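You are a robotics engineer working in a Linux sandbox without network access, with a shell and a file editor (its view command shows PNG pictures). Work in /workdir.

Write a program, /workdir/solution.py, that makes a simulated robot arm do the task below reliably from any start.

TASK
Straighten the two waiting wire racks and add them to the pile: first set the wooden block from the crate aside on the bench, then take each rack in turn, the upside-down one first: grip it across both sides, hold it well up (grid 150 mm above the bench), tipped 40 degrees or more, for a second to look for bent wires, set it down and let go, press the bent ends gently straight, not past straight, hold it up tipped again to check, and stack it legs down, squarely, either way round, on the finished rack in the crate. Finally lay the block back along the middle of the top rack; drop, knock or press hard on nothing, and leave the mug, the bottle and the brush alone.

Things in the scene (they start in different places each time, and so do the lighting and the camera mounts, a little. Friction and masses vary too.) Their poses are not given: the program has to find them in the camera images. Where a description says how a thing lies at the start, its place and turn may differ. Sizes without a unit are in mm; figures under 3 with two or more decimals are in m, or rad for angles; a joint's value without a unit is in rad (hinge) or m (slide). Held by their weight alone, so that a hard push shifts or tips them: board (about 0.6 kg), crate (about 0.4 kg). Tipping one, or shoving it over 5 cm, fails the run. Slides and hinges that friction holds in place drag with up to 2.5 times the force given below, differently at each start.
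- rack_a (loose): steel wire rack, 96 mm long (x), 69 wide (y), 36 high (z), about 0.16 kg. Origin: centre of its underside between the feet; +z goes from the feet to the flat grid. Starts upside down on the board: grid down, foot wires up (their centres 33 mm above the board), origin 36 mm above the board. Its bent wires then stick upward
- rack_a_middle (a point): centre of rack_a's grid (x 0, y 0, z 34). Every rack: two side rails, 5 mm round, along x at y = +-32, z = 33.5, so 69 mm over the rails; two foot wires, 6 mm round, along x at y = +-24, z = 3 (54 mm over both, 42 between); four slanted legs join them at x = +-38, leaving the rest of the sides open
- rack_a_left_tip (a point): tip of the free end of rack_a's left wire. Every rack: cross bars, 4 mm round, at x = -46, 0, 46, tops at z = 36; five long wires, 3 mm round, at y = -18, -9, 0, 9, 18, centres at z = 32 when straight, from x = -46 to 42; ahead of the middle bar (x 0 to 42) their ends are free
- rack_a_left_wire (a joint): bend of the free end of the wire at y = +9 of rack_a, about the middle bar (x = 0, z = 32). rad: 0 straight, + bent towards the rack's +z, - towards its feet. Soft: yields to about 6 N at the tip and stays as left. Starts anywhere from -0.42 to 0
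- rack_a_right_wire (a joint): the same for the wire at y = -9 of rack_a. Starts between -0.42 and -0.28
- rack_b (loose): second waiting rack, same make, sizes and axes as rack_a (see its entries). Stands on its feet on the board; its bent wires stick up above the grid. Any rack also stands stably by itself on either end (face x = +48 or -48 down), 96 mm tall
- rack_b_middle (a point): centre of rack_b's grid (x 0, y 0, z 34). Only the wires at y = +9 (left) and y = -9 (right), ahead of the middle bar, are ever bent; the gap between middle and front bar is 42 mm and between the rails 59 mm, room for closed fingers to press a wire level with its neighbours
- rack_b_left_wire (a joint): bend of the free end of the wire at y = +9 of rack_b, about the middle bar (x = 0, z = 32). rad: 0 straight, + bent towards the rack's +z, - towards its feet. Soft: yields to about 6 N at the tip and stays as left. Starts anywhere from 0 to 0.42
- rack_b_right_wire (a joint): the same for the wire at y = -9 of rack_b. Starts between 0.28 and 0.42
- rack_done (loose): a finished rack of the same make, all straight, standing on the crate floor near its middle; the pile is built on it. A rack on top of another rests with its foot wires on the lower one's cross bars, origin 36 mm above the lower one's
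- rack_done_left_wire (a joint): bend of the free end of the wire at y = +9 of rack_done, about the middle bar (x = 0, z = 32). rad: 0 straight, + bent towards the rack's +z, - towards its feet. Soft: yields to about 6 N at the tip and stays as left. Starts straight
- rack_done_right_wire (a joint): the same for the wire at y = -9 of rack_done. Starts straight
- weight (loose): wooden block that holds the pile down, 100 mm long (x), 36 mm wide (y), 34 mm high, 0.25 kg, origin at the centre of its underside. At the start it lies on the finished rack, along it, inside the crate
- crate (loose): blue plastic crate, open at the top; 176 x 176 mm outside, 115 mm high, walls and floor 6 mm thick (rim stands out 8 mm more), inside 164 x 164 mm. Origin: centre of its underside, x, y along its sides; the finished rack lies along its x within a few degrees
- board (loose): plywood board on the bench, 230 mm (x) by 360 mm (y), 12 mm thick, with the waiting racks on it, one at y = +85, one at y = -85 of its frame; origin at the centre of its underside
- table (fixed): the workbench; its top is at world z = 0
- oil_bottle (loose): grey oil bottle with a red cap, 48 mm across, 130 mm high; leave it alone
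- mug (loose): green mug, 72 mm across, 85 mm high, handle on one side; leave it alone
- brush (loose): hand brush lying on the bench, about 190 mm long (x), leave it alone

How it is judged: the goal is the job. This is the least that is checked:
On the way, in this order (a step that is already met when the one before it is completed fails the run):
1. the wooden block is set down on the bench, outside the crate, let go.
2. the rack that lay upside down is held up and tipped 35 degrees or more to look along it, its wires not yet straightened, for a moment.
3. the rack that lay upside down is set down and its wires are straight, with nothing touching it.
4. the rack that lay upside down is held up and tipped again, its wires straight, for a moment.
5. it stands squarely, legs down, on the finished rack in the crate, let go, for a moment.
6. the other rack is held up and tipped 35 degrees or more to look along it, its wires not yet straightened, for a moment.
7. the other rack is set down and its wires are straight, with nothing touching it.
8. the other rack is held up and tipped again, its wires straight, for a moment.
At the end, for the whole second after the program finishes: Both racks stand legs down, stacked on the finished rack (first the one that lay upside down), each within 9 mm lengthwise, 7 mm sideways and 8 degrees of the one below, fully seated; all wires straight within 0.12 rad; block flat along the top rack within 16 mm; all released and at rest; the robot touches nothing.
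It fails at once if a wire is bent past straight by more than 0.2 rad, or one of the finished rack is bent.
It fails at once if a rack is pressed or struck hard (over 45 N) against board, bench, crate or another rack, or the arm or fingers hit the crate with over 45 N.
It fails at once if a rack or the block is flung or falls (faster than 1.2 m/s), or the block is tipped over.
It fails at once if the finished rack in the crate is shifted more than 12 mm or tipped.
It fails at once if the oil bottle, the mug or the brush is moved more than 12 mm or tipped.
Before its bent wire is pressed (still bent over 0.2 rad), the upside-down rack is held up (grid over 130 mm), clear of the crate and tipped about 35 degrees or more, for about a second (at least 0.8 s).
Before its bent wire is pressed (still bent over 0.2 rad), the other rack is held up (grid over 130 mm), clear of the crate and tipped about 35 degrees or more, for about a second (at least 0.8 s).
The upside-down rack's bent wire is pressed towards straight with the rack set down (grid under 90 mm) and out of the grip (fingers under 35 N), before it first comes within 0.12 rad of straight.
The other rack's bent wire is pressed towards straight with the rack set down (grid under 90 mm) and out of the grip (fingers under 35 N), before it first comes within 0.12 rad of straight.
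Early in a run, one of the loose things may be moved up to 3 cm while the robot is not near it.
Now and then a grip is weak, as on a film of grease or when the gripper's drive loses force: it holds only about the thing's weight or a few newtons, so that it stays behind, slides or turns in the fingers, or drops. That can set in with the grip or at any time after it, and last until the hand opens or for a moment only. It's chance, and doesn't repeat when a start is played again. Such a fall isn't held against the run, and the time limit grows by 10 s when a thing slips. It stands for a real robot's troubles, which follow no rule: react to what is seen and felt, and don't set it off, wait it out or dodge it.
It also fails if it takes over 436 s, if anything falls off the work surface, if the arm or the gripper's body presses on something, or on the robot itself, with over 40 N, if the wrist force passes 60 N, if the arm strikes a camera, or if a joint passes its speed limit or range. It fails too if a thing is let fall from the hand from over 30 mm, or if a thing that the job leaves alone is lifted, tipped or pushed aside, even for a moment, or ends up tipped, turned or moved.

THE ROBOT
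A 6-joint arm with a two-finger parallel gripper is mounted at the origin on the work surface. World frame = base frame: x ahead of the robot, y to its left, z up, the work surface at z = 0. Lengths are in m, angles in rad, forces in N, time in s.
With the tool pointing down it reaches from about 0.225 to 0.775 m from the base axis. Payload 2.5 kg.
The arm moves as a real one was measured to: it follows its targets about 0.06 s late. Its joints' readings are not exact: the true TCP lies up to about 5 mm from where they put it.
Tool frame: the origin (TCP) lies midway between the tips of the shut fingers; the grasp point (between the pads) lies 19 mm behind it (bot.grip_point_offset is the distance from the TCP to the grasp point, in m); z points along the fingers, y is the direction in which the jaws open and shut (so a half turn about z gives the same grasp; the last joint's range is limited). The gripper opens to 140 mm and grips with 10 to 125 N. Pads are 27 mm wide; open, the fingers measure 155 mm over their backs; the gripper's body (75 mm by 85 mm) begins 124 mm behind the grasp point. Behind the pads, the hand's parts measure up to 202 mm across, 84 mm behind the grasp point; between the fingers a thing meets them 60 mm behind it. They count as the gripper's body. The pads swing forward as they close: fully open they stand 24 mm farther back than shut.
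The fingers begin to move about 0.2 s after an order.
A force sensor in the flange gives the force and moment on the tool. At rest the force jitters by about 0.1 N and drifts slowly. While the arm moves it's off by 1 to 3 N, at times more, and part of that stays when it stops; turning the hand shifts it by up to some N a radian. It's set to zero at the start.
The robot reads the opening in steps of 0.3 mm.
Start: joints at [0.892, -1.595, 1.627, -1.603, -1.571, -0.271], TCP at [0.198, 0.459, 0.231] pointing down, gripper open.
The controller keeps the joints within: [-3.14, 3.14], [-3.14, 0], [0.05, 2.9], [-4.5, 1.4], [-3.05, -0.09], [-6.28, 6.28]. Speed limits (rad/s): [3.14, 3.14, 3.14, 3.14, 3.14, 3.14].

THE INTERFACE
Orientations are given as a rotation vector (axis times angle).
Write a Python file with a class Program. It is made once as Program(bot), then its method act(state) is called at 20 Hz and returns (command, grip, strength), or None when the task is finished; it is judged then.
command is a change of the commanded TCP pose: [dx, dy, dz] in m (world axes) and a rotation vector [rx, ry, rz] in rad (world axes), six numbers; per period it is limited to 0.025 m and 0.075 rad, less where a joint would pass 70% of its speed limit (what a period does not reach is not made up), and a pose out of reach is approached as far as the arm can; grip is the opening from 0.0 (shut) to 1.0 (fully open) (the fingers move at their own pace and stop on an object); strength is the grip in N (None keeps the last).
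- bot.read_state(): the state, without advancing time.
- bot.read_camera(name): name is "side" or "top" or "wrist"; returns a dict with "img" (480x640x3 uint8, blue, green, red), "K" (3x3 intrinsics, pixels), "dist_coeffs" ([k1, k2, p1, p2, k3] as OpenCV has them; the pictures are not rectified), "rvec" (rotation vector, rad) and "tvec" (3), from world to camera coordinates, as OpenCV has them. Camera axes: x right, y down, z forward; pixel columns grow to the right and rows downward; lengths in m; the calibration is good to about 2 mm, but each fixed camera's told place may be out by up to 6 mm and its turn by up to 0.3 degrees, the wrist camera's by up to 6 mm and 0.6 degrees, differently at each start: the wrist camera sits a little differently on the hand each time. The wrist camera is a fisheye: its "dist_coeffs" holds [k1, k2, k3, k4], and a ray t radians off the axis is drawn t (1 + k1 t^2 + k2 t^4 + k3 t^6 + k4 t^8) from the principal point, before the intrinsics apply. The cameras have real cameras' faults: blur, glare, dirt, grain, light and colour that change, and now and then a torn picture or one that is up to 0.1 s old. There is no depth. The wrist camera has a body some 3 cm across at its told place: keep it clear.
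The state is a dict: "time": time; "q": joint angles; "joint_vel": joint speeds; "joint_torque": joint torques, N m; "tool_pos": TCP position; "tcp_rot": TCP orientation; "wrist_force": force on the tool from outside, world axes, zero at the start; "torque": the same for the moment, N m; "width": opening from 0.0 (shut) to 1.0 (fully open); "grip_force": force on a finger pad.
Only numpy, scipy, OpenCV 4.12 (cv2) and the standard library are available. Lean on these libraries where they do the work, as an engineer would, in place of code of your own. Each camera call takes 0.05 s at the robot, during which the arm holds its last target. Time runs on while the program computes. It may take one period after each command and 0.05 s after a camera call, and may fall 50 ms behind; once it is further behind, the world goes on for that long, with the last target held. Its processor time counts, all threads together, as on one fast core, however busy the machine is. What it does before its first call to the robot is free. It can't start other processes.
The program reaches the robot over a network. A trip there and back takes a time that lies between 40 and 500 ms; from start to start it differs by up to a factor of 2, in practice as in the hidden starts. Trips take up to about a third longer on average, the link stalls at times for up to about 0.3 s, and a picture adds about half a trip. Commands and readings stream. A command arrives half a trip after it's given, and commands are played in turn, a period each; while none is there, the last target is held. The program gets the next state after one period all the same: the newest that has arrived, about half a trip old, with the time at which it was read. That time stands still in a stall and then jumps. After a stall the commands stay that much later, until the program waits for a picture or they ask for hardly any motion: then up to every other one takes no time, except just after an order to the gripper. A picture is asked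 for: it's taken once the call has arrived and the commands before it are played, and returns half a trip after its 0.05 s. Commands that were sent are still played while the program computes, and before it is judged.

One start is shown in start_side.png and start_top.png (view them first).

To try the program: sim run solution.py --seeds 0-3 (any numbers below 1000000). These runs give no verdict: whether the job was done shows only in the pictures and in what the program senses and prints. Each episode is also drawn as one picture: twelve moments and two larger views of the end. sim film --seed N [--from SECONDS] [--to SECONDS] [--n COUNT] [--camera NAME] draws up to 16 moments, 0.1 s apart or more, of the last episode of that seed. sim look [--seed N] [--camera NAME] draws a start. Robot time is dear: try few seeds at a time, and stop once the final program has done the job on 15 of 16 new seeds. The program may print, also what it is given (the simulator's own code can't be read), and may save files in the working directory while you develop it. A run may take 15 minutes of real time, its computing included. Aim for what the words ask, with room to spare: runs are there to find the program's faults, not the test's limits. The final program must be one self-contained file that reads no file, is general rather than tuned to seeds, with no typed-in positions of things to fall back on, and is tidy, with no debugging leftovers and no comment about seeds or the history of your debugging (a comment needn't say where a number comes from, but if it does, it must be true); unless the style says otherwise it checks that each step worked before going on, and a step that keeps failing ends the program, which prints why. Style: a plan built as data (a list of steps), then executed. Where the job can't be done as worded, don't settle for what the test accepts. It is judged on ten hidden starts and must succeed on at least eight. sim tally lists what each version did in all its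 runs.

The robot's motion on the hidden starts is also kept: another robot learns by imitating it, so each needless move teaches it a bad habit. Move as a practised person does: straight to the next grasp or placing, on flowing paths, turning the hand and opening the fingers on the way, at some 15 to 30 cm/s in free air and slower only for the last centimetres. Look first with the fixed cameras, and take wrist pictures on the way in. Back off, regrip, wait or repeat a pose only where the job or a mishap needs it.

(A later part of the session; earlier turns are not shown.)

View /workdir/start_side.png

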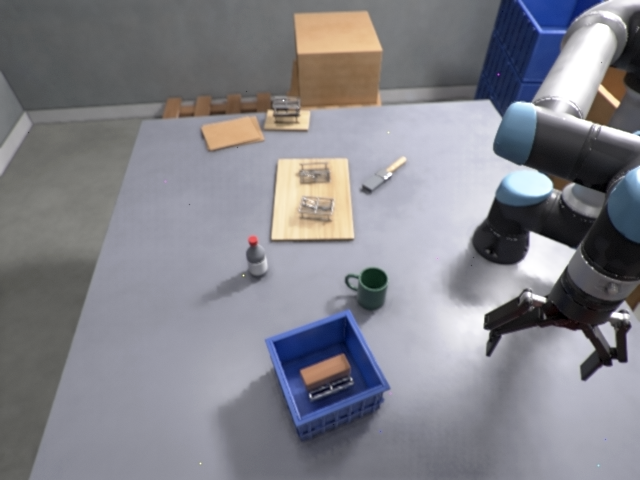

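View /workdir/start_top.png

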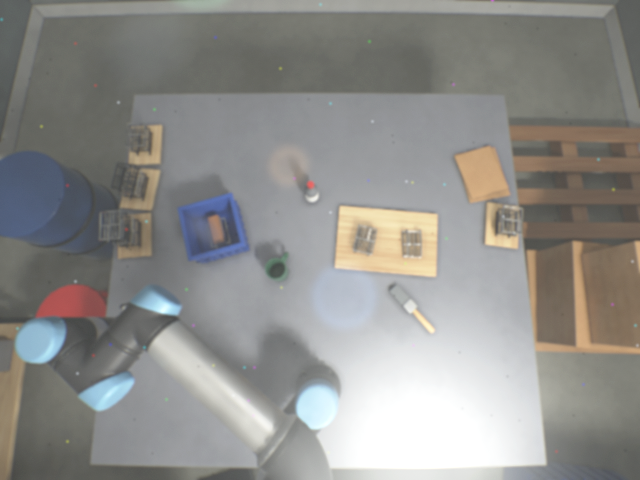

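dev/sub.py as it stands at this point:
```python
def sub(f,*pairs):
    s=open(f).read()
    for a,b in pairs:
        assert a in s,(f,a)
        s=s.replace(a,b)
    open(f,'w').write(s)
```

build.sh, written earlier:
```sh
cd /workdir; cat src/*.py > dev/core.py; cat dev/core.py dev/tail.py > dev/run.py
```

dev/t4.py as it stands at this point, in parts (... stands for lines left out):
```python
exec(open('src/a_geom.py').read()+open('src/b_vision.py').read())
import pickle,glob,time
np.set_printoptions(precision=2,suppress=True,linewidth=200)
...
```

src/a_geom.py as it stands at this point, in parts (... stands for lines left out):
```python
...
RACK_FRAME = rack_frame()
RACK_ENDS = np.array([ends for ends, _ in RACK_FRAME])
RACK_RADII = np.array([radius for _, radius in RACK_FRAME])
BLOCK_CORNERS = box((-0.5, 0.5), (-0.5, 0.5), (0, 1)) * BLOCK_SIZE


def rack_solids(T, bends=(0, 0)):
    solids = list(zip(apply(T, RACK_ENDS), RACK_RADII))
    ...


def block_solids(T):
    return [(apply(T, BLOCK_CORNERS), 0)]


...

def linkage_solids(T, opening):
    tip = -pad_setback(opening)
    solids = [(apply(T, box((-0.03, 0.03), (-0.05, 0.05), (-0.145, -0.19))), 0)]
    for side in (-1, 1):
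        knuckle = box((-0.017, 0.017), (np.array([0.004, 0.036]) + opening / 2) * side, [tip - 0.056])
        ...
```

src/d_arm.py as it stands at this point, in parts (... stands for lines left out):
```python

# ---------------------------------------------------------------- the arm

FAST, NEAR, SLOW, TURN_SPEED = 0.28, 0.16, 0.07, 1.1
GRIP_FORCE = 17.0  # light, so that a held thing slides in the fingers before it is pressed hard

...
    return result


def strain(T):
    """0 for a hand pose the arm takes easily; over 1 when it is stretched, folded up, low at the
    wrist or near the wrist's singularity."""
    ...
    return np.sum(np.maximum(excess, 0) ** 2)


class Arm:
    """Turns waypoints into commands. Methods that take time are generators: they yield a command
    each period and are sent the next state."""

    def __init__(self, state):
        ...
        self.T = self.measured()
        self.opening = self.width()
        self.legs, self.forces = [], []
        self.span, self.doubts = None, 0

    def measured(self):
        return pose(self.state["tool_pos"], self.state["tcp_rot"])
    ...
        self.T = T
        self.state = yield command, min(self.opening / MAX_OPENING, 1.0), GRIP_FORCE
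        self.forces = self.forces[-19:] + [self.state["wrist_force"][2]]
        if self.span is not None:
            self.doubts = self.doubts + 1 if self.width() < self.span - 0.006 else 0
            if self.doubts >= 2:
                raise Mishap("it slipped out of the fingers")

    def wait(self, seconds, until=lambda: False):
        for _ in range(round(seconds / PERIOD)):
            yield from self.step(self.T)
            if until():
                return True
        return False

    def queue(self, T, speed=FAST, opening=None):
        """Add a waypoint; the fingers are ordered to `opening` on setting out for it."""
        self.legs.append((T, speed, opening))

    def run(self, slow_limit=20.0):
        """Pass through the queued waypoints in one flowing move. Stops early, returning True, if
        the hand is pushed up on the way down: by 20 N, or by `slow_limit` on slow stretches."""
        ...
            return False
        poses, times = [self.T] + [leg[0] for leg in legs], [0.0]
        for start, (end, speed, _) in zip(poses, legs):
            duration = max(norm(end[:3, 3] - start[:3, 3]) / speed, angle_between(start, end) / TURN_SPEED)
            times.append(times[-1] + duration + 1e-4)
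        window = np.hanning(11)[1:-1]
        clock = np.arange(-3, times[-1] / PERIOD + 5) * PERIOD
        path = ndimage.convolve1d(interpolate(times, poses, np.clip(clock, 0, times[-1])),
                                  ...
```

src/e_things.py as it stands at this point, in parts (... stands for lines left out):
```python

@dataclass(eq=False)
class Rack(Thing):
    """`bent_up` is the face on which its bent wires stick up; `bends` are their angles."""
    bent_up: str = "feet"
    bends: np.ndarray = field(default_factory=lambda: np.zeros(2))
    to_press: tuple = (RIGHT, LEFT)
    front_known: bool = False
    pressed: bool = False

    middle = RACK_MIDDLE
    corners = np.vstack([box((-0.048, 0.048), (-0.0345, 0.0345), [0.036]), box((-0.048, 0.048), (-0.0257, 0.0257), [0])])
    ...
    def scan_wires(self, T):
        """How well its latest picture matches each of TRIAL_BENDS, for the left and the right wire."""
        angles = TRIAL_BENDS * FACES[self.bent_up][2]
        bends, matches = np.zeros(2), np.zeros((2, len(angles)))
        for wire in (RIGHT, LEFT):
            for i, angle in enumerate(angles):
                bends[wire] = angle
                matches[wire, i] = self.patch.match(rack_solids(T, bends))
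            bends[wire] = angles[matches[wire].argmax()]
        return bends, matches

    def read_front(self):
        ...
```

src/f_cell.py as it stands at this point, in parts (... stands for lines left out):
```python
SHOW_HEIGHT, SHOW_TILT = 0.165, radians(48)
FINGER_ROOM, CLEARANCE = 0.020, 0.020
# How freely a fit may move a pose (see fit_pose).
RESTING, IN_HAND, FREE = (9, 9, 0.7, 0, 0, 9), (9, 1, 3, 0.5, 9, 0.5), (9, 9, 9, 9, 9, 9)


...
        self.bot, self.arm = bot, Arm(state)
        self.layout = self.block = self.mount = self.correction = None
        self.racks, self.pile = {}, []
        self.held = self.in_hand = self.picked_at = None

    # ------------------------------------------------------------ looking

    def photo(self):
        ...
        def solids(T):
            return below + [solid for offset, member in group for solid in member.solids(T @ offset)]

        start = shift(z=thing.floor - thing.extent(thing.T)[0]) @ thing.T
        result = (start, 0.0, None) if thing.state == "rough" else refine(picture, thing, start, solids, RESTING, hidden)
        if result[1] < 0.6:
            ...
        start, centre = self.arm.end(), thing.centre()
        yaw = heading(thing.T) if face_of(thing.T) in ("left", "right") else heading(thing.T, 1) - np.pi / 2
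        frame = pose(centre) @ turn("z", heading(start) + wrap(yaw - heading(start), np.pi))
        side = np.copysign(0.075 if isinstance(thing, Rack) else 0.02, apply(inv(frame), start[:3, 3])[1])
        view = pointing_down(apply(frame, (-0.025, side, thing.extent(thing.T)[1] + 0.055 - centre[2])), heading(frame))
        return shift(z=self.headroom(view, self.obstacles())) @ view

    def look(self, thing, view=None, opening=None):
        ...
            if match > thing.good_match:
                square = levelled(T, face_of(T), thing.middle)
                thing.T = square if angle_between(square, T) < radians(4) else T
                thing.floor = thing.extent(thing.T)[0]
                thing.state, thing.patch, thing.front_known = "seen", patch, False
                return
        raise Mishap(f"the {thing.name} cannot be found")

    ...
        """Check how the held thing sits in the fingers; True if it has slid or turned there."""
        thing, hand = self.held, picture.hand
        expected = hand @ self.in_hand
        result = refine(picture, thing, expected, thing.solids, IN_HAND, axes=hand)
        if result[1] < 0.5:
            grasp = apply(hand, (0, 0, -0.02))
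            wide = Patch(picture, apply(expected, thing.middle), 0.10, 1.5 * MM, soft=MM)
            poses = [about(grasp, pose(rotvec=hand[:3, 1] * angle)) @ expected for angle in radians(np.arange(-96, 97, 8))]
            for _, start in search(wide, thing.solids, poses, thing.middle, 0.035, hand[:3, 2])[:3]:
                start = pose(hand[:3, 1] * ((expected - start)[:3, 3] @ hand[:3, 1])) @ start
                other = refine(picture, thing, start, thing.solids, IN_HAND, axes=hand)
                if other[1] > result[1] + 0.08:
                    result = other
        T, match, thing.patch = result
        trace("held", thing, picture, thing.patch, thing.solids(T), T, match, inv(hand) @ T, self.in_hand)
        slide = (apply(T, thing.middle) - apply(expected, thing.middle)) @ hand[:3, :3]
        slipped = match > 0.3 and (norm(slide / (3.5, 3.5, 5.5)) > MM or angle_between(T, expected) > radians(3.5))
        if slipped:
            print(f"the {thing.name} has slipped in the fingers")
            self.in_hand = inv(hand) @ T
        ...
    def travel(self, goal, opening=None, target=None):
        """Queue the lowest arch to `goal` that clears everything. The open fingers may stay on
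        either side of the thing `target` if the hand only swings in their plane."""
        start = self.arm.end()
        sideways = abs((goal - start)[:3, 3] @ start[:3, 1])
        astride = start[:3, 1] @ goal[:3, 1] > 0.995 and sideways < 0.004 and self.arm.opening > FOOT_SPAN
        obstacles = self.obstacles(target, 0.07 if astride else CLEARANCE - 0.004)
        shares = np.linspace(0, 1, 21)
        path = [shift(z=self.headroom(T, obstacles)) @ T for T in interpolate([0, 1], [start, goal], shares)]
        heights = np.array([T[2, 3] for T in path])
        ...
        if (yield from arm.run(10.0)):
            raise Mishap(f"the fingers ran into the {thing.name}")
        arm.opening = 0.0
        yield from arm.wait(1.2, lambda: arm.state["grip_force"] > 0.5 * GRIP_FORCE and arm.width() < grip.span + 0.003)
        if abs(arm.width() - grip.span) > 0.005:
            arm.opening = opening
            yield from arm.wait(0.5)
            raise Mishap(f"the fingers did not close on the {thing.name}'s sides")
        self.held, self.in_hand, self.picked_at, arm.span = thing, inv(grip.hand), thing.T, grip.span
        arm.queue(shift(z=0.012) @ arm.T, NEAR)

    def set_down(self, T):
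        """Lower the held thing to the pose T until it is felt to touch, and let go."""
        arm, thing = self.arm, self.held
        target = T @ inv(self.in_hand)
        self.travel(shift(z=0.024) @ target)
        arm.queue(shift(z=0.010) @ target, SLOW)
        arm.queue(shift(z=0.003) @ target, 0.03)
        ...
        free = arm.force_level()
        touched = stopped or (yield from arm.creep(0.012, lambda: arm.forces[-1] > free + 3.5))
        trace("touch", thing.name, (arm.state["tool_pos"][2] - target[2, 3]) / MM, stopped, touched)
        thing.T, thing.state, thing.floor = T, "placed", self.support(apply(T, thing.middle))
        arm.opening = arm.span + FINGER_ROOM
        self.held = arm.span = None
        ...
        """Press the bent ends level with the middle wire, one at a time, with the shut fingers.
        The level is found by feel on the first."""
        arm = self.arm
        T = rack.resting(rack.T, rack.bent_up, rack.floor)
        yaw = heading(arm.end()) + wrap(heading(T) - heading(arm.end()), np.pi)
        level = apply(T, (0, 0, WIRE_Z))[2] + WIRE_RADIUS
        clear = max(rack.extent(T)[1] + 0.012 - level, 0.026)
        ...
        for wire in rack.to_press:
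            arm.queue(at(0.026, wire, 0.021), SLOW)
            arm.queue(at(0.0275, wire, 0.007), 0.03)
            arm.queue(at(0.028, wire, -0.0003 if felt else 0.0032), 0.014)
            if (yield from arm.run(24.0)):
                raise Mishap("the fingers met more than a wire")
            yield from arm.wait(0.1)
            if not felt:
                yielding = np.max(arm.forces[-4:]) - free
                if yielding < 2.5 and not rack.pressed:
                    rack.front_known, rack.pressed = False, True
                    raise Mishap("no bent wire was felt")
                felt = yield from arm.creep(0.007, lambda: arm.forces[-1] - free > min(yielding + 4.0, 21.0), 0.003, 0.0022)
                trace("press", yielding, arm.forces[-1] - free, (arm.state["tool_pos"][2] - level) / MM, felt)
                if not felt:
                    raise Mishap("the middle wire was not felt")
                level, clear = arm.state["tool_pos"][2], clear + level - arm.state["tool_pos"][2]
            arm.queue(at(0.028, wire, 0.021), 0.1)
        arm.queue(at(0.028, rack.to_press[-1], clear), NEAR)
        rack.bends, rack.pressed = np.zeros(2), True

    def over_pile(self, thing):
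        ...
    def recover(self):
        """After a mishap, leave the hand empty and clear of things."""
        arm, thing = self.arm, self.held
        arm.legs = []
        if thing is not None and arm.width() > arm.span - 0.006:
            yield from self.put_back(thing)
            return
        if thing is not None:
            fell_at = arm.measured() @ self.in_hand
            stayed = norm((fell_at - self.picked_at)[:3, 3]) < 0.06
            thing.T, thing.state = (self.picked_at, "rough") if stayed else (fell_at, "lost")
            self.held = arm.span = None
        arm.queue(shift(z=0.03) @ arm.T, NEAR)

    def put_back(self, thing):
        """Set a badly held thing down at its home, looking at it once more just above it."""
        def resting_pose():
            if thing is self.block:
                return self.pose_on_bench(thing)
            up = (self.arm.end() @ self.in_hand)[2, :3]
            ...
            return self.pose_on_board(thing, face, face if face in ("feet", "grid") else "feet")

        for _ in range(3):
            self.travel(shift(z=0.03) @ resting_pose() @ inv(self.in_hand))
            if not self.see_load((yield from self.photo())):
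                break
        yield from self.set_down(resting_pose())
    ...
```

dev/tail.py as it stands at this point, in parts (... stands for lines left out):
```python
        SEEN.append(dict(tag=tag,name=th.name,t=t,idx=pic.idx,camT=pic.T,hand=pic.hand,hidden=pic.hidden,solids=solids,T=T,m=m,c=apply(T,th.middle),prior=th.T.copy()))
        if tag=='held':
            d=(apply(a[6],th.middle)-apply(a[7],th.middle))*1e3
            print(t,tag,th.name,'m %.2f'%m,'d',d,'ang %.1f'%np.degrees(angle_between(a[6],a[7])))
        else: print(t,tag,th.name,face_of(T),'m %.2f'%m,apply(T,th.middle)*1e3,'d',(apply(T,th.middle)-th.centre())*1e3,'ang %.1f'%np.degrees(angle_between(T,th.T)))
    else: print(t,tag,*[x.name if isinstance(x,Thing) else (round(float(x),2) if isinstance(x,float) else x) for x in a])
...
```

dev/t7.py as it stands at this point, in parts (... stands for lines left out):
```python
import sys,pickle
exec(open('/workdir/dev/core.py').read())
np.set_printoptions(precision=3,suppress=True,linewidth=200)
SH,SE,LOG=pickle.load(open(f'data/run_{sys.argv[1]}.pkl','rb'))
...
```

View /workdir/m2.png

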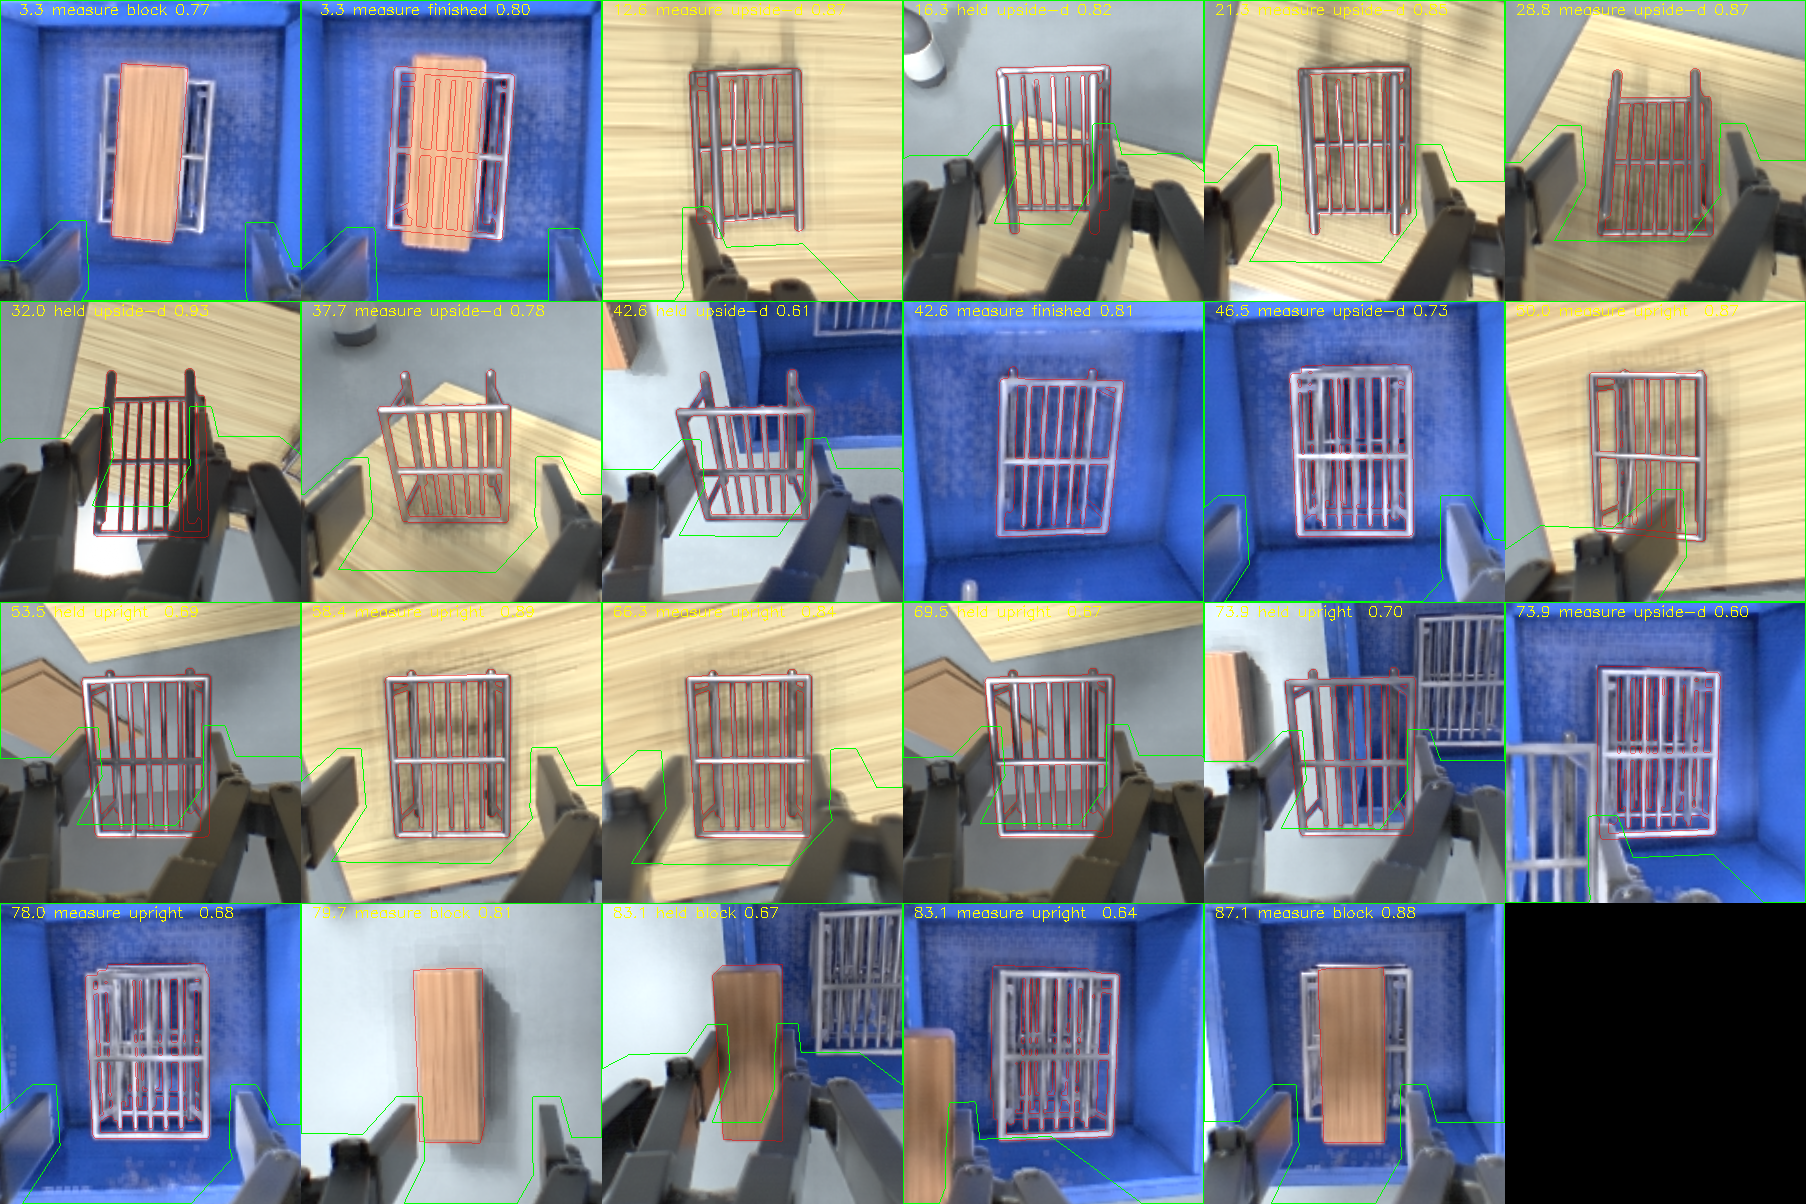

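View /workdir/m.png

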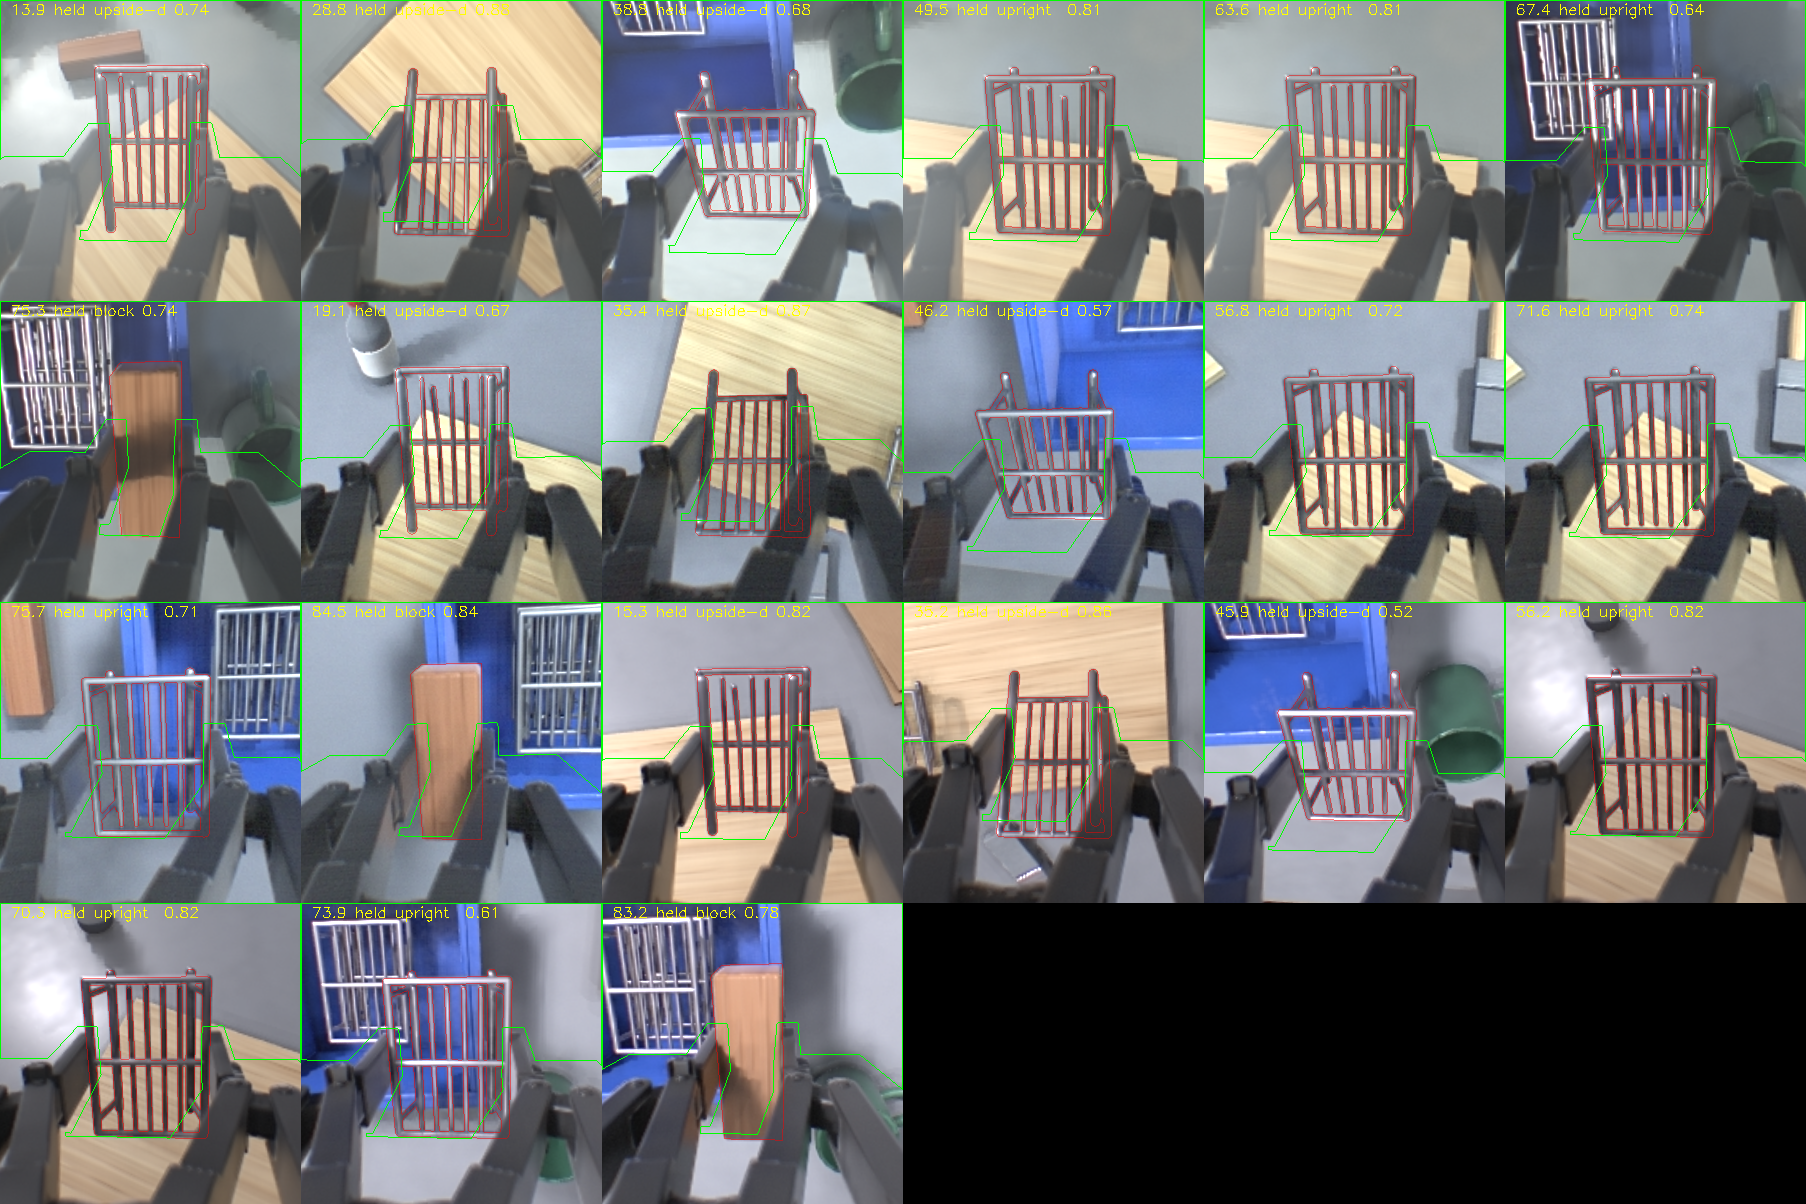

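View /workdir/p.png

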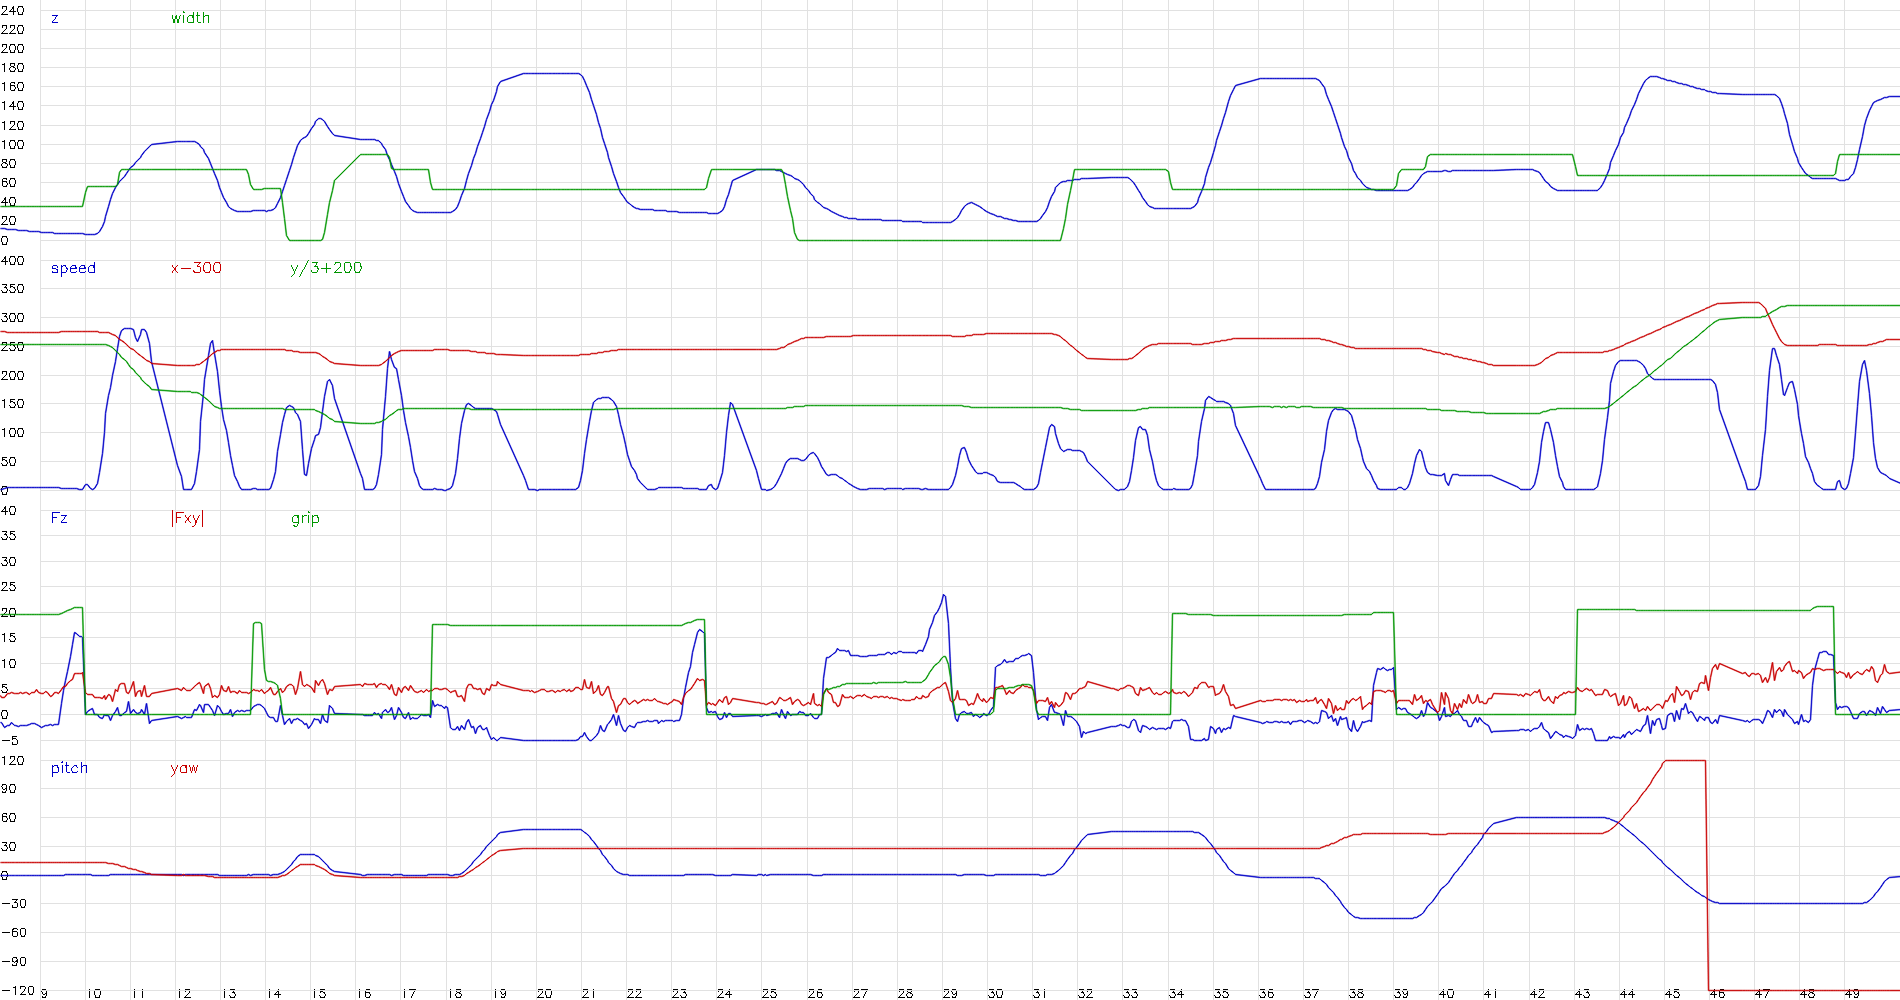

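```bash
cd /workdir; python3 - <<'E'
import sys;sys.path.insert(0,'dev')
from sub import sub
sub('src/a_geom.py',("box((-0.03, 0.03), (-0.05, 0.05), (-0.145, -0.19))","box((-0.02, 0.02), (-0.05, 0.05), (-0.145, -0.19))"),
("""    return [(apply(T, BLOCK_CORNERS), 0)]""","""    return [(apply(T, BLOCK_OUTLINE), 0)]"""),
("""(0, 1)) * BLOCK_SIZE
""","""(0, 1)) * BLOCK_SIZE
BLOCK_OUTLINE = BLOCK_CORNERS - 0.5 * MM * np.sign(BLOCK_CORNERS - BLOCK_CORNERS.mean(0))  # its edges are rounded
"""))
s=open('src/d_arm.py').read()
a=s.index('def strain(T):');b=s.index('class Arm:')
s=s[:a]+'''def posture(T):
    """The arm's shape for a hand pose: its joint angles (up to signs and offsets), and how far
    out and up from the shoulder the forearm ends."""
    wrist = apply(T, (0, 0, -0.343))
    base = np.arctan2(wrist[1], wrist[0]) - np.arcsin(0.133 / max(np.hypot(*wrist[:2]), 0.134))
    out, across = np.array([np.cos(base), np.sin(base), 0]), np.array([-np.sin(base), np.cos(base), 0])
    link = np.cross(T[:3, 2], across)
    link /= norm(link) + 1e-9
    forearm = wrist - 0.1 * link
    far, high = forearm @ out, forearm[2] - 0.163
    elbow = np.arccos(np.clip((far ** 2 + high ** 2 - 0.425 ** 2 - 0.392 ** 2) / (2 * 0.425 * 0.392), -1, 1))
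    shoulder = np.arctan2(high, far) + np.arctan2(0.392 * np.sin(elbow), 0.425 + 0.392 * np.cos(elbow))
    angles = (base, shoulder, elbow, np.arctan2(link[2], link @ out) - shoulder + elbow,
              np.arccos(np.clip(T[:3, 2] @ across, -1, 1)), np.arctan2(link @ T[:3, 1], link @ T[:3, 0]))
    return np.array(angles), far, high


def strain(T):
    """0 for a hand pose the arm takes easily; over 1 when it is stretched, folded up, low at the
    wrist or near the wrist's singularity."""
    angles, far, high = posture(T)
    excess = np.array([(np.hypot(far, high) - 0.70) / 0.06, (0.32 - far) / 0.08,
                       (0.04 - high) / 0.05, (0.5 - np.sin(angles[4])) / 0.15])
    return np.sum(np.maximum(excess, 0) ** 2)


def duration(start, end, speed):
    """Time for a straight move within the limits on speed, turning and joint speed."""
    time = max(norm(end[:3, 3] - start[:3, 3]) / speed, angle_between(start, end) / TURN_SPEED)
    if time < 0.2:
        return time + 1e-4
    angles = [posture(T)[0] for T in interpolate([0, 1], [start, end], np.linspace(0, 1, 7))]
    return max(time, 6 * np.abs(wrap(np.diff(angles, axis=0))).max() / JOINT_SPEED)


'''+s[b:]
open('src/d_arm.py','w').write(s)
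sub('src/d_arm.py',("FAST, NEAR, SLOW, TURN_SPEED = 0.28, 0.16, 0.07, 1.1","FAST, NEAR, SLOW = 0.28, 0.16, 0.07\nTURN_SPEED, JOINT_SPEED = 1.2, 1.7"),
('''            duration = max(norm(end[:3, 3] - start[:3, 3]) / speed, angle_between(start, end) / TURN_SPEED)
            times.append(times[-1] + duration + 1e-4)
''','''            times.append(times[-1] + duration(start, end, speed))
'''),
("        self.span, self.doubts = None, 0\n","        self.span = self.gripped_at = None\n        self.doubts = 0\n"),
('''        if self.span is not None:
            self.doubts = self.doubts + 1 if self.width() < self.span - 0.006 else 0
            if self.doubts >= 2:
                raise Mishap("it slipped out of the fingers")
''','''        if self.span is not None:
            self.watch_grip()

    def is_empty(self):
        return self.width() < self.span - 0.006

    def is_firm(self):
        return self.state["grip_force"] > 0.6 * GRIP_FORCE

    def watch_grip(self):
        """A weak grip is a mishap while the thing can still be put straight back; farther on,
        carrying on is the shorter way down."""
        near = self.gripped_at is not None and norm((self.T[:3, 3] - self.gripped_at)[:2]) < 0.1
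        self.doubts = self.doubts + 1 if self.is_empty() or (near and not self.is_firm()) else 0
        if self.doubts >= 2:
            raise Mishap("it has slipped out of the fingers" if self.is_empty() else "the grip has gone weak")
'''),
('''each period and are sent the next state."""''','''each period and are sent the next state. `span` is the width of the thing held, if any."""'''))
sub('src/e_things.py',
("    pressed: bool = False\n","    untouched: bool = True\n"),
('''        bends, matches = np.zeros(2), np.zeros((2, len(angles)))
        for wire in (RIGHT, LEFT):
            for i, angle in enumerate(angles):
                bends[wire] = angle
                matches[wire, i] = self.patch.match(rack_solids(T, bends))
''','''        bends, matches = np.zeros(2), np.zeros((2, len(angles)))
        for wire in (RIGHT, LEFT):
            for i, angle in enumerate(angles):
                bends[wire] = angle
                possible = not (self.untouched and wire == RIGHT and abs(angle) < 0.26)
                matches[wire, i] = self.patch.match(rack_solids(T, bends)) if possible else 0.0
'''),
('''    """`bent_up` is the face on which its bent wires stick up; `bends` are their angles."""''',
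'''    """`bent_up` is the face on which its bent wires stick up; `bends` are their angles. While it is
    `untouched` (neither pressed nor fallen) its right wire is known to be well bent."""'''))
sub('src/f_cell.py',
('''RESTING, IN_HAND, FREE = (9, 9, 0.7, 0, 0, 9), (9, 1, 3, 0.5, 9, 0.5), (9, 9, 9, 9, 9, 9)''',
'''RESTING, FREE = (9, 9, 0, 0, 0, 9), (9, 9, 9, 9, 9, 9)
HELD_FIRMLY, HELD_LOOSELY = (9, 9, 0, 0, 0, 0.5), (9, 1, 4, 0, 9, 0.5)'''),
("        self.held = self.in_hand = self.picked_at = None\n","        self.held = self.in_hand = self.picked_at = None\n        self.height_error = 0.0  # how much higher things are felt than they are known to be\n"),
("shift(z=thing.floor - thing.extent(thing.T)[0]) @ thing.T","shift(z=thing.floor + self.height_error - thing.extent(thing.T)[0]) @ thing.T"),
('''        side = np.copysign(0.075 if isinstance(thing, Rack) else 0.02, apply(inv(frame), start[:3, 3])[1])
        view = pointing_down(apply(frame, (-0.025, side, thing.extent(thing.T)[1] + 0.055 - centre[2])), heading(frame))
''','''        side = np.copysign(0.11 if isinstance(thing, Rack) else 0.03, apply(inv(frame), start[:3, 3])[1])
        offset = (-0.035, side + self.mount[1, 3], thing.extent(thing.T)[1] + 0.055 - centre[2])
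        view = pointing_down(apply(frame, offset), heading(frame))
'''),
('''                thing.floor = thing.extent(thing.T)[0]
                thing.state, thing.patch, thing.front_known = "seen", patch, False
''','''                lowest, floor = thing.extent(thing.T)[0] - self.height_error, self.support(thing.centre())
                thing.floor = floor if abs(lowest - floor) < 0.006 else lowest
                thing.state, thing.patch = "seen", patch
                thing.front_known = thing.untouched = False
'''),
('''        result = refine(picture, thing, expected, thing.solids, IN_HAND, axes=hand)
        if result[1] < 0.5:
''','''        firm = refine(picture, thing, expected, thing.solids, HELD_FIRMLY, axes=hand)
        result = (*fit_pose([firm[2]], thing.solids, firm[0], thing.middle, HELD_LOOSELY, hand), firm[2])
        if result[1] < 0.55:
'''),
("thing.solids, IN_HAND, axes=hand)","thing.solids, HELD_LOOSELY, axes=hand)"),
('''        T, match, thing.patch = result
        trace("held", thing, picture, thing.patch, thing.solids(T), T, match, inv(hand) @ T, self.in_hand)
        slide = (apply(T, thing.middle) - apply(expected, thing.middle)) @ hand[:3, :3]
        slipped = match > 0.3 and (norm(slide / (3.5, 3.5, 5.5)) > MM or angle_between(T, expected) > radians(3.5))
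''','''        T, match, thing.patch = result if result[1] > firm[1] + 0.04 else firm
        trace("held", thing, picture, thing.patch, thing.solids(T), T, match, inv(hand) @ T, self.in_hand, result[1] - firm[1])
        slide = (apply(T, thing.middle) - apply(expected, thing.middle)) @ hand[:3, :3]
        slipped = match > 0.3 and (norm(slide / (3.5, 3.5, 6)) > MM or angle_between(T, expected) > radians(4))
'''),
('''        yield from arm.wait(1.2, lambda: arm.state["grip_force"] > 0.5 * GRIP_FORCE and arm.width() < grip.span + 0.003)
        if abs(arm.width() - grip.span) > 0.005:
            arm.opening = opening
            yield from arm.wait(0.5)
            raise Mishap(f"the fingers did not close on the {thing.name}'s sides")
        self.held, self.in_hand, self.picked_at, arm.span = thing, inv(grip.hand), thing.T, grip.span
''','''        if not (yield from arm.wait(1.3, lambda: arm.is_firm() and abs(arm.width() - grip.span) < 0.004)):
            arm.opening = opening
            yield from arm.wait(0.5)
            raise Mishap(f"the fingers got no firm grip across the {thing.name}")
        self.held, self.in_hand, self.picked_at = thing, inv(grip.hand), thing.T
        arm.span, arm.gripped_at, arm.doubts = grip.span, target[:3, 3], 0
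'''),
("target = T @ inv(self.in_hand)\n        self.travel(shift(z=0.024)","floor = self.support(apply(T, thing.middle))\n        T = shift(z=floor + self.height_error - thing.extent(T)[0]) @ T\n        target = T @ inv(self.in_hand)\n        self.travel(shift(z=0.024)"),
('''T, "placed", self.support(apply(T, thing.middle))''','''T, "placed", floor'''),
('''        T = rack.resting(rack.T, rack.bent_up, rack.floor)
''','''        T = rack.resting(rack.T, rack.bent_up, rack.floor + self.height_error)
'''),
('''arm.queue(at(0.028, wire, -0.0003 if felt else 0.0032), 0.014)''','''arm.queue(at(0.028, wire, -0.0003 if felt else 0.0012 if self.height_error else 0.003), 0.014)'''),
('''                if yielding < 2.5 and not rack.pressed:
                    rack.front_known, rack.pressed = False, True
''','''                if yielding < 2.5 and rack.untouched:
                    rack.front_known = False
'''),
('''                level, clear = arm.state["tool_pos"][2], clear + level - arm.state["tool_pos"][2]
''','''                self.height_error += arm.state["tool_pos"][2] - level
                level = arm.state["tool_pos"][2]
'''),
("rack.bends, rack.pressed = np.zeros(2), True","rack.bends, rack.untouched = np.zeros(2), False"),
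('''        arm.legs = []
        if thing is not None and arm.width() > arm.span - 0.006:
            yield from self.put_back(thing)
            return
        if thing is not None:
            fell_at = arm.measured() @ self.in_hand
            stayed = norm((fell_at - self.picked_at)[:3, 3]) < 0.06
            thing.T, thing.state = (self.picked_at, "rough") if stayed else (fell_at, "lost")
            self.held = arm.span = None
        arm.queue(shift(z=0.03) @ arm.T, NEAR)
''','''        arm.legs, arm.gripped_at = [], None
        if thing is not None and not arm.is_empty():
            try:
                yield from arm.wait(0.3)
                yield from self.put_back(thing)
                return
            except Mishap as reason:
                if self.held is None or not arm.is_empty():
                    raise
                print(f"while putting the {thing.name} back: {reason}")
        if thing is not None:
            fell_at = arm.measured() @ self.in_hand
            stayed = norm((fell_at - self.picked_at)[:2, 3]) < 0.05
            thing.T, thing.state = (self.picked_at, "rough") if stayed else (fell_at, "lost")
            self.held = arm.span = None
            arm.legs, arm.opening = [], RAIL_SPAN + FINGER_ROOM
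        if thing is None or arm.T[2, 3] < 0.08:
            arm.queue(shift(z=0.03) @ arm.T, NEAR)
'''),
('''        """Set a badly held thing down at its home, looking at it once more just above it."""
        def resting_pose():
''','''        """Set a badly held thing down again, looking at it once more just before."""
        back_in_crate = self.layout.in_crate(self.picked_at[:3, 3]) and self.layout.in_crate(self.arm.T[:3, 3])

        def resting_pose():
            if back_in_crate and self.can_rest(face_of(self.picked_at), CRATE_LEAN):
                return self.picked_at
'''),
('''            self.travel(shift(z=0.03) @ resting_pose() @ inv(self.in_hand))
''','''            self.travel(shift(z=0.026) @ resting_pose() @ inv(self.in_hand))
'''),
('''        start = self.arm.end()
        sideways''','''        start = self.arm.end()
        if norm((goal - start)[:2, 3]) < 0.003 and angle_between(start, goal) < 0.03:
            self.arm.queue(goal, 0.2, opening)
            return
        sideways'''),
)
sub('dev/tail.py',("'ang %.1f'%np.degrees(angle_between(a[6],a[7])))","'ang %.1f'%np.degrees(angle_between(a[6],a[7])),'gain %.3f'%a[8])"))
E
sh dev/build.sh
cat > dev/t8.py <<'E'
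import sys,pickle,glob,types
exec(open('/workdir/dev/core.py').read())
np.set_printoptions(precision=1,suppress=True,linewidth=200)
R=[]
def trace(tag,*a): R.append(a)
_print=print
def print(*a): pass
rng=np.random.default_rng(0)
for f in sorted(glob.glob('data/run_*.pkl')):
  SH,SE,LOG=pickle.load(open(f,'rb'))
  q=np.array([s['q'] for s,_ in LOG]);A=np.array([posture(pose(s['tool_pos'],s['tcp_rot']))[0] for s,_ in LOG])
  _print('joint check',np.minimum(np.ptp(wrap(A-A[0]-(q-q[0])),0),np.ptp(wrap(A-A[0]+(q-q[0])),0))*100, 'q range',q.min(0),q.max(0))
  for e in SE:
    if e['tag']!='held':continue
    pic=Picture(SH[e['idx']],True);pic.T=e['camT'];H=pic.hand=e['hand']
    w=next(s['width'] for s,_ in LOG if s['time']>=float(e['t'])-.05)*.14
    pic.hidden=linkage_solids(H,w)+pad_solids(H,w,.002)
    th=Block('b',None,0) if e['name']=='block' else Rack('r',None,0)
    g=min(th.grips,key=lambda g:angle_between(H@inv(g.hand),e['T']))
    c=Cell.__new__(Cell);c.held=th;c.in_hand=inv(g.hand);sl=c.see_load(pic);a=R[-1]
    o='%s %-8s %d m %.2f gain %.3f d %s ang %.1f |'%(e['t'],e['name'][:8],sl,a[5],a[8],(apply(a[6],th.middle)-apply(inv(g.hand),th.middle))*1e3,np.degrees(angle_between(a[6],inv(g.hand))))
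    for P in (about((0,0,-.015),turn('y',radians(8))),about((0,0,-.015),turn('y',radians(-35))),shift(6*MM,0,-7*MM),about((0,0,-.015),turn('y',radians(50)))@shift(-.01,0,-.005)):
        c.in_hand=P@inv(g.hand);sl=c.see_load(pic)
        o+=' %d %.0fmm %.0fdeg |'%(sl,norm(apply(c.in_hand,th.middle)-apply(inv(g.hand),th.middle))*1e3,np.degrees(angle_between(c.in_hand,inv(g.hand))))
    _print(o)
E
OMP_NUM_THREADS=1 python3 dev/t8.py
```

```text
joint check [0.4 0.4 0.4 0.6 0.3 0.5] q range [-1.5 -2.   1.  -3.  -2.2 -2.1] [ 0.9 -0.8  2.3 -1.2 -0.6  0.7]
 16.4 upside-d 0 m 0.73 gain 0.044 d [ 0.2  0.4 -3.3] ang 0.3 | 1 5mm 1deg | 1 4mm 0deg | 1 4mm 1deg | 1 4mm 1deg |
 36.9 upside-d 0 m 0.82 gain 0.002 d [ 0.8 -0.1  0. ] ang 0.1 | 1 2mm 0deg | 1 3mm 2deg | 1 3mm 1deg | 1 3mm 1deg |
 48.0 upside-d 0 m 0.50 gain 0.006 d [ 1.2  0.4 -0. ] ang 0.2 | 1 1mm 1deg | 1 2mm 3deg | 1 2mm 1deg | 1 3mm 6deg |
 60.1 upright  0 m 0.75 gain 0.020 d [-0.4 -0.2 -0. ] ang 0.1 | 1 3mm 1deg | 1 3mm 1deg | 1 3mm 1deg | 1 3mm 1deg |
 78.1 upright  0 m 0.80 gain 0.000 d [ 0. -0.  0.] ang 0.2 | 1 1mm 0deg | 1 1mm 0deg | 1 2mm 1deg | 1 2mm 0deg |
 82.0 upright  0 m 0.59 gain 0.020 d [ 0.4 -0.2 -0. ] ang 0.1 | 0 2mm 8deg | 1 2mm 1deg | 1 4mm 1deg | 1 3mm 1deg |
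 92.0 block    0 m 0.83 gain 0.001 d [-1.2 -0.1 -0. ] ang 0.1 | 1 2mm 3deg | 1 2mm 2deg | 1 1mm 1deg | 1 2mm 2deg |
joint check [0.3 0.4 0.3 0.7 0.3 0.5] q range [-1.2 -1.7  1.  -2.8 -2.3 -4.6] [ 0.9 -0.9  2.3 -1.2 -0.6  0.2]
 19.1 upside-d 0 m 0.60 gain 0.030 d [-0.6  0.3 -0. ] ang 0.6 | 1 5mm 1deg | 1 3mm 1deg | 1 7mm 1deg | 1 5mm 1deg |
 35.4 upside-d 0 m 0.83 gain 0.001 d [1.  0.3 0. ] ang 0.2 | 1 1mm 0deg | 1 2mm 1deg | 1 3mm 1deg | 1 3mm 1deg |
 46.2 upside-d 0 m 0.55 gain 0.016 d [ 1.6  0.6 -0. ] ang 0.1 | 1 3mm 0deg | 1 4mm 0deg | 1 2mm 0deg | 1 3mm 0deg |
 56.8 upright  0 m 0.67 gain 0.018 d [-1.5 -0.1 -0. ] ang 0.0 | 1 2mm 1deg | 1 2mm 0deg | 1 3mm 0deg | 1 3mm 0deg |
 71.6 upright  0 m 0.73 gain 0.003 d [-0.5  0.1 -0. ] ang 0.1 | 1 1mm 1deg | 1 1mm 0deg | 1 1mm 0deg | 1 2mm 1deg |
 75.7 upright  0 m 0.67 gain 0.016 d [-0.8  0.1  0. ] ang 0.3 | 0 2mm 8deg | 1 1mm 2deg | 1 1mm 1deg | 1 2mm 1deg |
 84.5 block    0 m 0.83 gain 0.002 d [ 0.6 -0.4 -0. ] ang 0.2 | 1 2mm 1deg | 1 1mm 0deg | 0 9mm 0deg | 1 4mm 2deg |
joint check [0.4 0.4 0.4 0.6 0.3 0.5] q range [-1.4 -2.   1.  -2.9 -2.2 -2.2] [ 0.9 -0.8  2.3 -1.1 -0.6  0.3]
 15.3 upside-d 0 m 0.77 gain 0.009 d [-0.5  0.6  0. ] ang 0.3 | 1 1mm 0deg | 1 2mm 0deg | 1 2mm 1deg | 1 2mm 0deg |
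 35.2 upside-d 0 m 0.77 gain 0.006 d [1.  0.7 0. ] ang 0.4 | 1 2mm 0deg | 1 1mm 1deg | 1 2mm 1deg | 1 3mm 1deg |
 45.9 upside-d 0 m 0.52 gain 0.004 d [ 1.8  0.9 -0. ] ang 0.3 | 1 2mm 0deg | 1 2mm 1deg | 1 2mm 0deg | 1 2mm 3deg |
 56.2 upright  0 m 0.78 gain 0.020 d [-0.9  0.3  0. ] ang 0.1 | 1 2mm 1deg | 1 2mm 0deg | 1 2mm 1deg | 1 3mm 1deg |
 70.3 upright  0 m 0.79 gain 0.025 d [-0.6  0.4 -0. ] ang 0.1 | 1 3mm 0deg | 1 2mm 0deg | 1 3mm 0deg | 1 2mm 1deg |
 73.9 upright  0 m 0.57 gain 0.030 d [ 0.5  0.4 -0. ] ang 0.1 | 1 4mm 3deg | 1 4mm 0deg | 1 7mm 0deg | 1 5mm 2deg |
 83.2 block    0 m 0.75 gain 0.039 d [ 0.4  0.6 -0. ] ang 0.8 | 0 1mm 8deg | 1 5mm 9deg | 1 7mm 4deg | 1 3mm 5deg |
joint check [0.3 0.4 0.4 0.7 0.3 0.6] q range [-1.3 -1.6  1.  -2.9 -2.2 -3.9] [ 0.9 -0.8  2.3 -1.3 -0.6  0.7]
 16.3 upside-d 0 m 0.80 gain 0.006 d [0.2 0.1 0. ] ang 0.3 | 1 1mm 0deg | 1 1mm 0deg | 1 2mm 0deg | 1 2mm 1deg |
 32.0 upside-d 0 m 0.89 gain 0.007 d [0.8 0.1 0. ] ang 0.1 | 1 1mm 0deg | 1 2mm 1deg | 1 2mm 1deg | 1 3mm 1deg |
 42.6 upside-d 0 m 0.60 gain 0.015 d [ 1.1  0.2 -0. ] ang 0.2 | 1 2mm 0deg | 1 2mm 1deg | 1 3mm 1deg | 1 2mm 2deg |
 53.5 upright  0 m 0.63 gain 0.005 d [ 0.3 -0.3 -0. ] ang 0.1 | 1 2mm 1deg | 1 1mm 0deg | 1 2mm 0deg | 1 2mm 0deg |
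 69.5 upright  0 m 0.60 gain 0.004 d [-0.3 -0.2 -0. ] ang 0.1 | 1 1mm 1deg | 1 2mm 1deg | 1 2mm 1deg | 1 2mm 1deg |
 73.9 upright  0 m 0.61 gain 0.014 d [ 1.2 -0.2 -0. ] ang 0.1 | 0 2mm 8deg | 1 3mm 3deg | 1 2mm 1deg | 1 3mm 3deg |
 83.1 block    0 m 0.71 gain 0.011 d [ 0.6  0.3 -0. ] ang 0.2 | 1 2mm 0deg | 1 9mm 6deg | 1 2mm 3deg | 1 11mm 2deg |
joint check [0.4 0.4 0.2 0.6 0.4 0.5] q range [-1.4 -1.9  1.2 -2.3 -2.2 -2.6] [ 0.9 -1.   2.3 -1.2 -0.7  0.8]
 13.9 upside-d 0 m 0.70 gain 0.008 d [-0.8  0.3 -0. ] ang 0.1 | 1 1mm 1deg | 1 2mm 1deg | 1 1mm 0deg | 1 2mm 1deg |
 28.8 upside-d 0 m 0.84 gain 0.010 d [ 0.1 -0.1  0. ] ang 0.1 | 1 1mm 1deg | 1 2mm 0deg | 1 2mm 1deg | 1 2mm 0deg |
 38.8 upside-d 0 m 0.65 gain 0.024 d [1.7 0.4 0. ] ang 0.4 | 1 2mm 1deg | 1 2mm 1deg | 1 2mm 1deg | 1 2mm 1deg |
 49.5 upright  0 m 0.77 gain 0.001 d [ 0.3  0.  -0. ] ang 0.0 | 1 1mm 1deg | 1 1mm 0deg | 1 1mm 1deg | 1 1mm 0deg |
 63.6 upright  0 m 0.79 gain 0.002 d [ 0.5  0.1 -0. ] ang 0.1 | 1 1mm 1deg | 1 1mm 0deg | 1 1mm 0deg | 1 1mm 0deg |
 67.4 upright  0 m 0.59 gain 0.031 d [ 0.7 -0.4  0. ] ang 0.2 | 0 2mm 8deg | 1 4mm 4deg | 1 4mm 3deg | 1 4mm 3deg |
 75.3 block    1 m 0.77 gain 0.082 d [-0.1  0.4 -5.1] ang 6.9 | 0 1mm 8deg | 1 7mm 9deg | 1 5mm 6deg | 1 8mm 7deg |
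```

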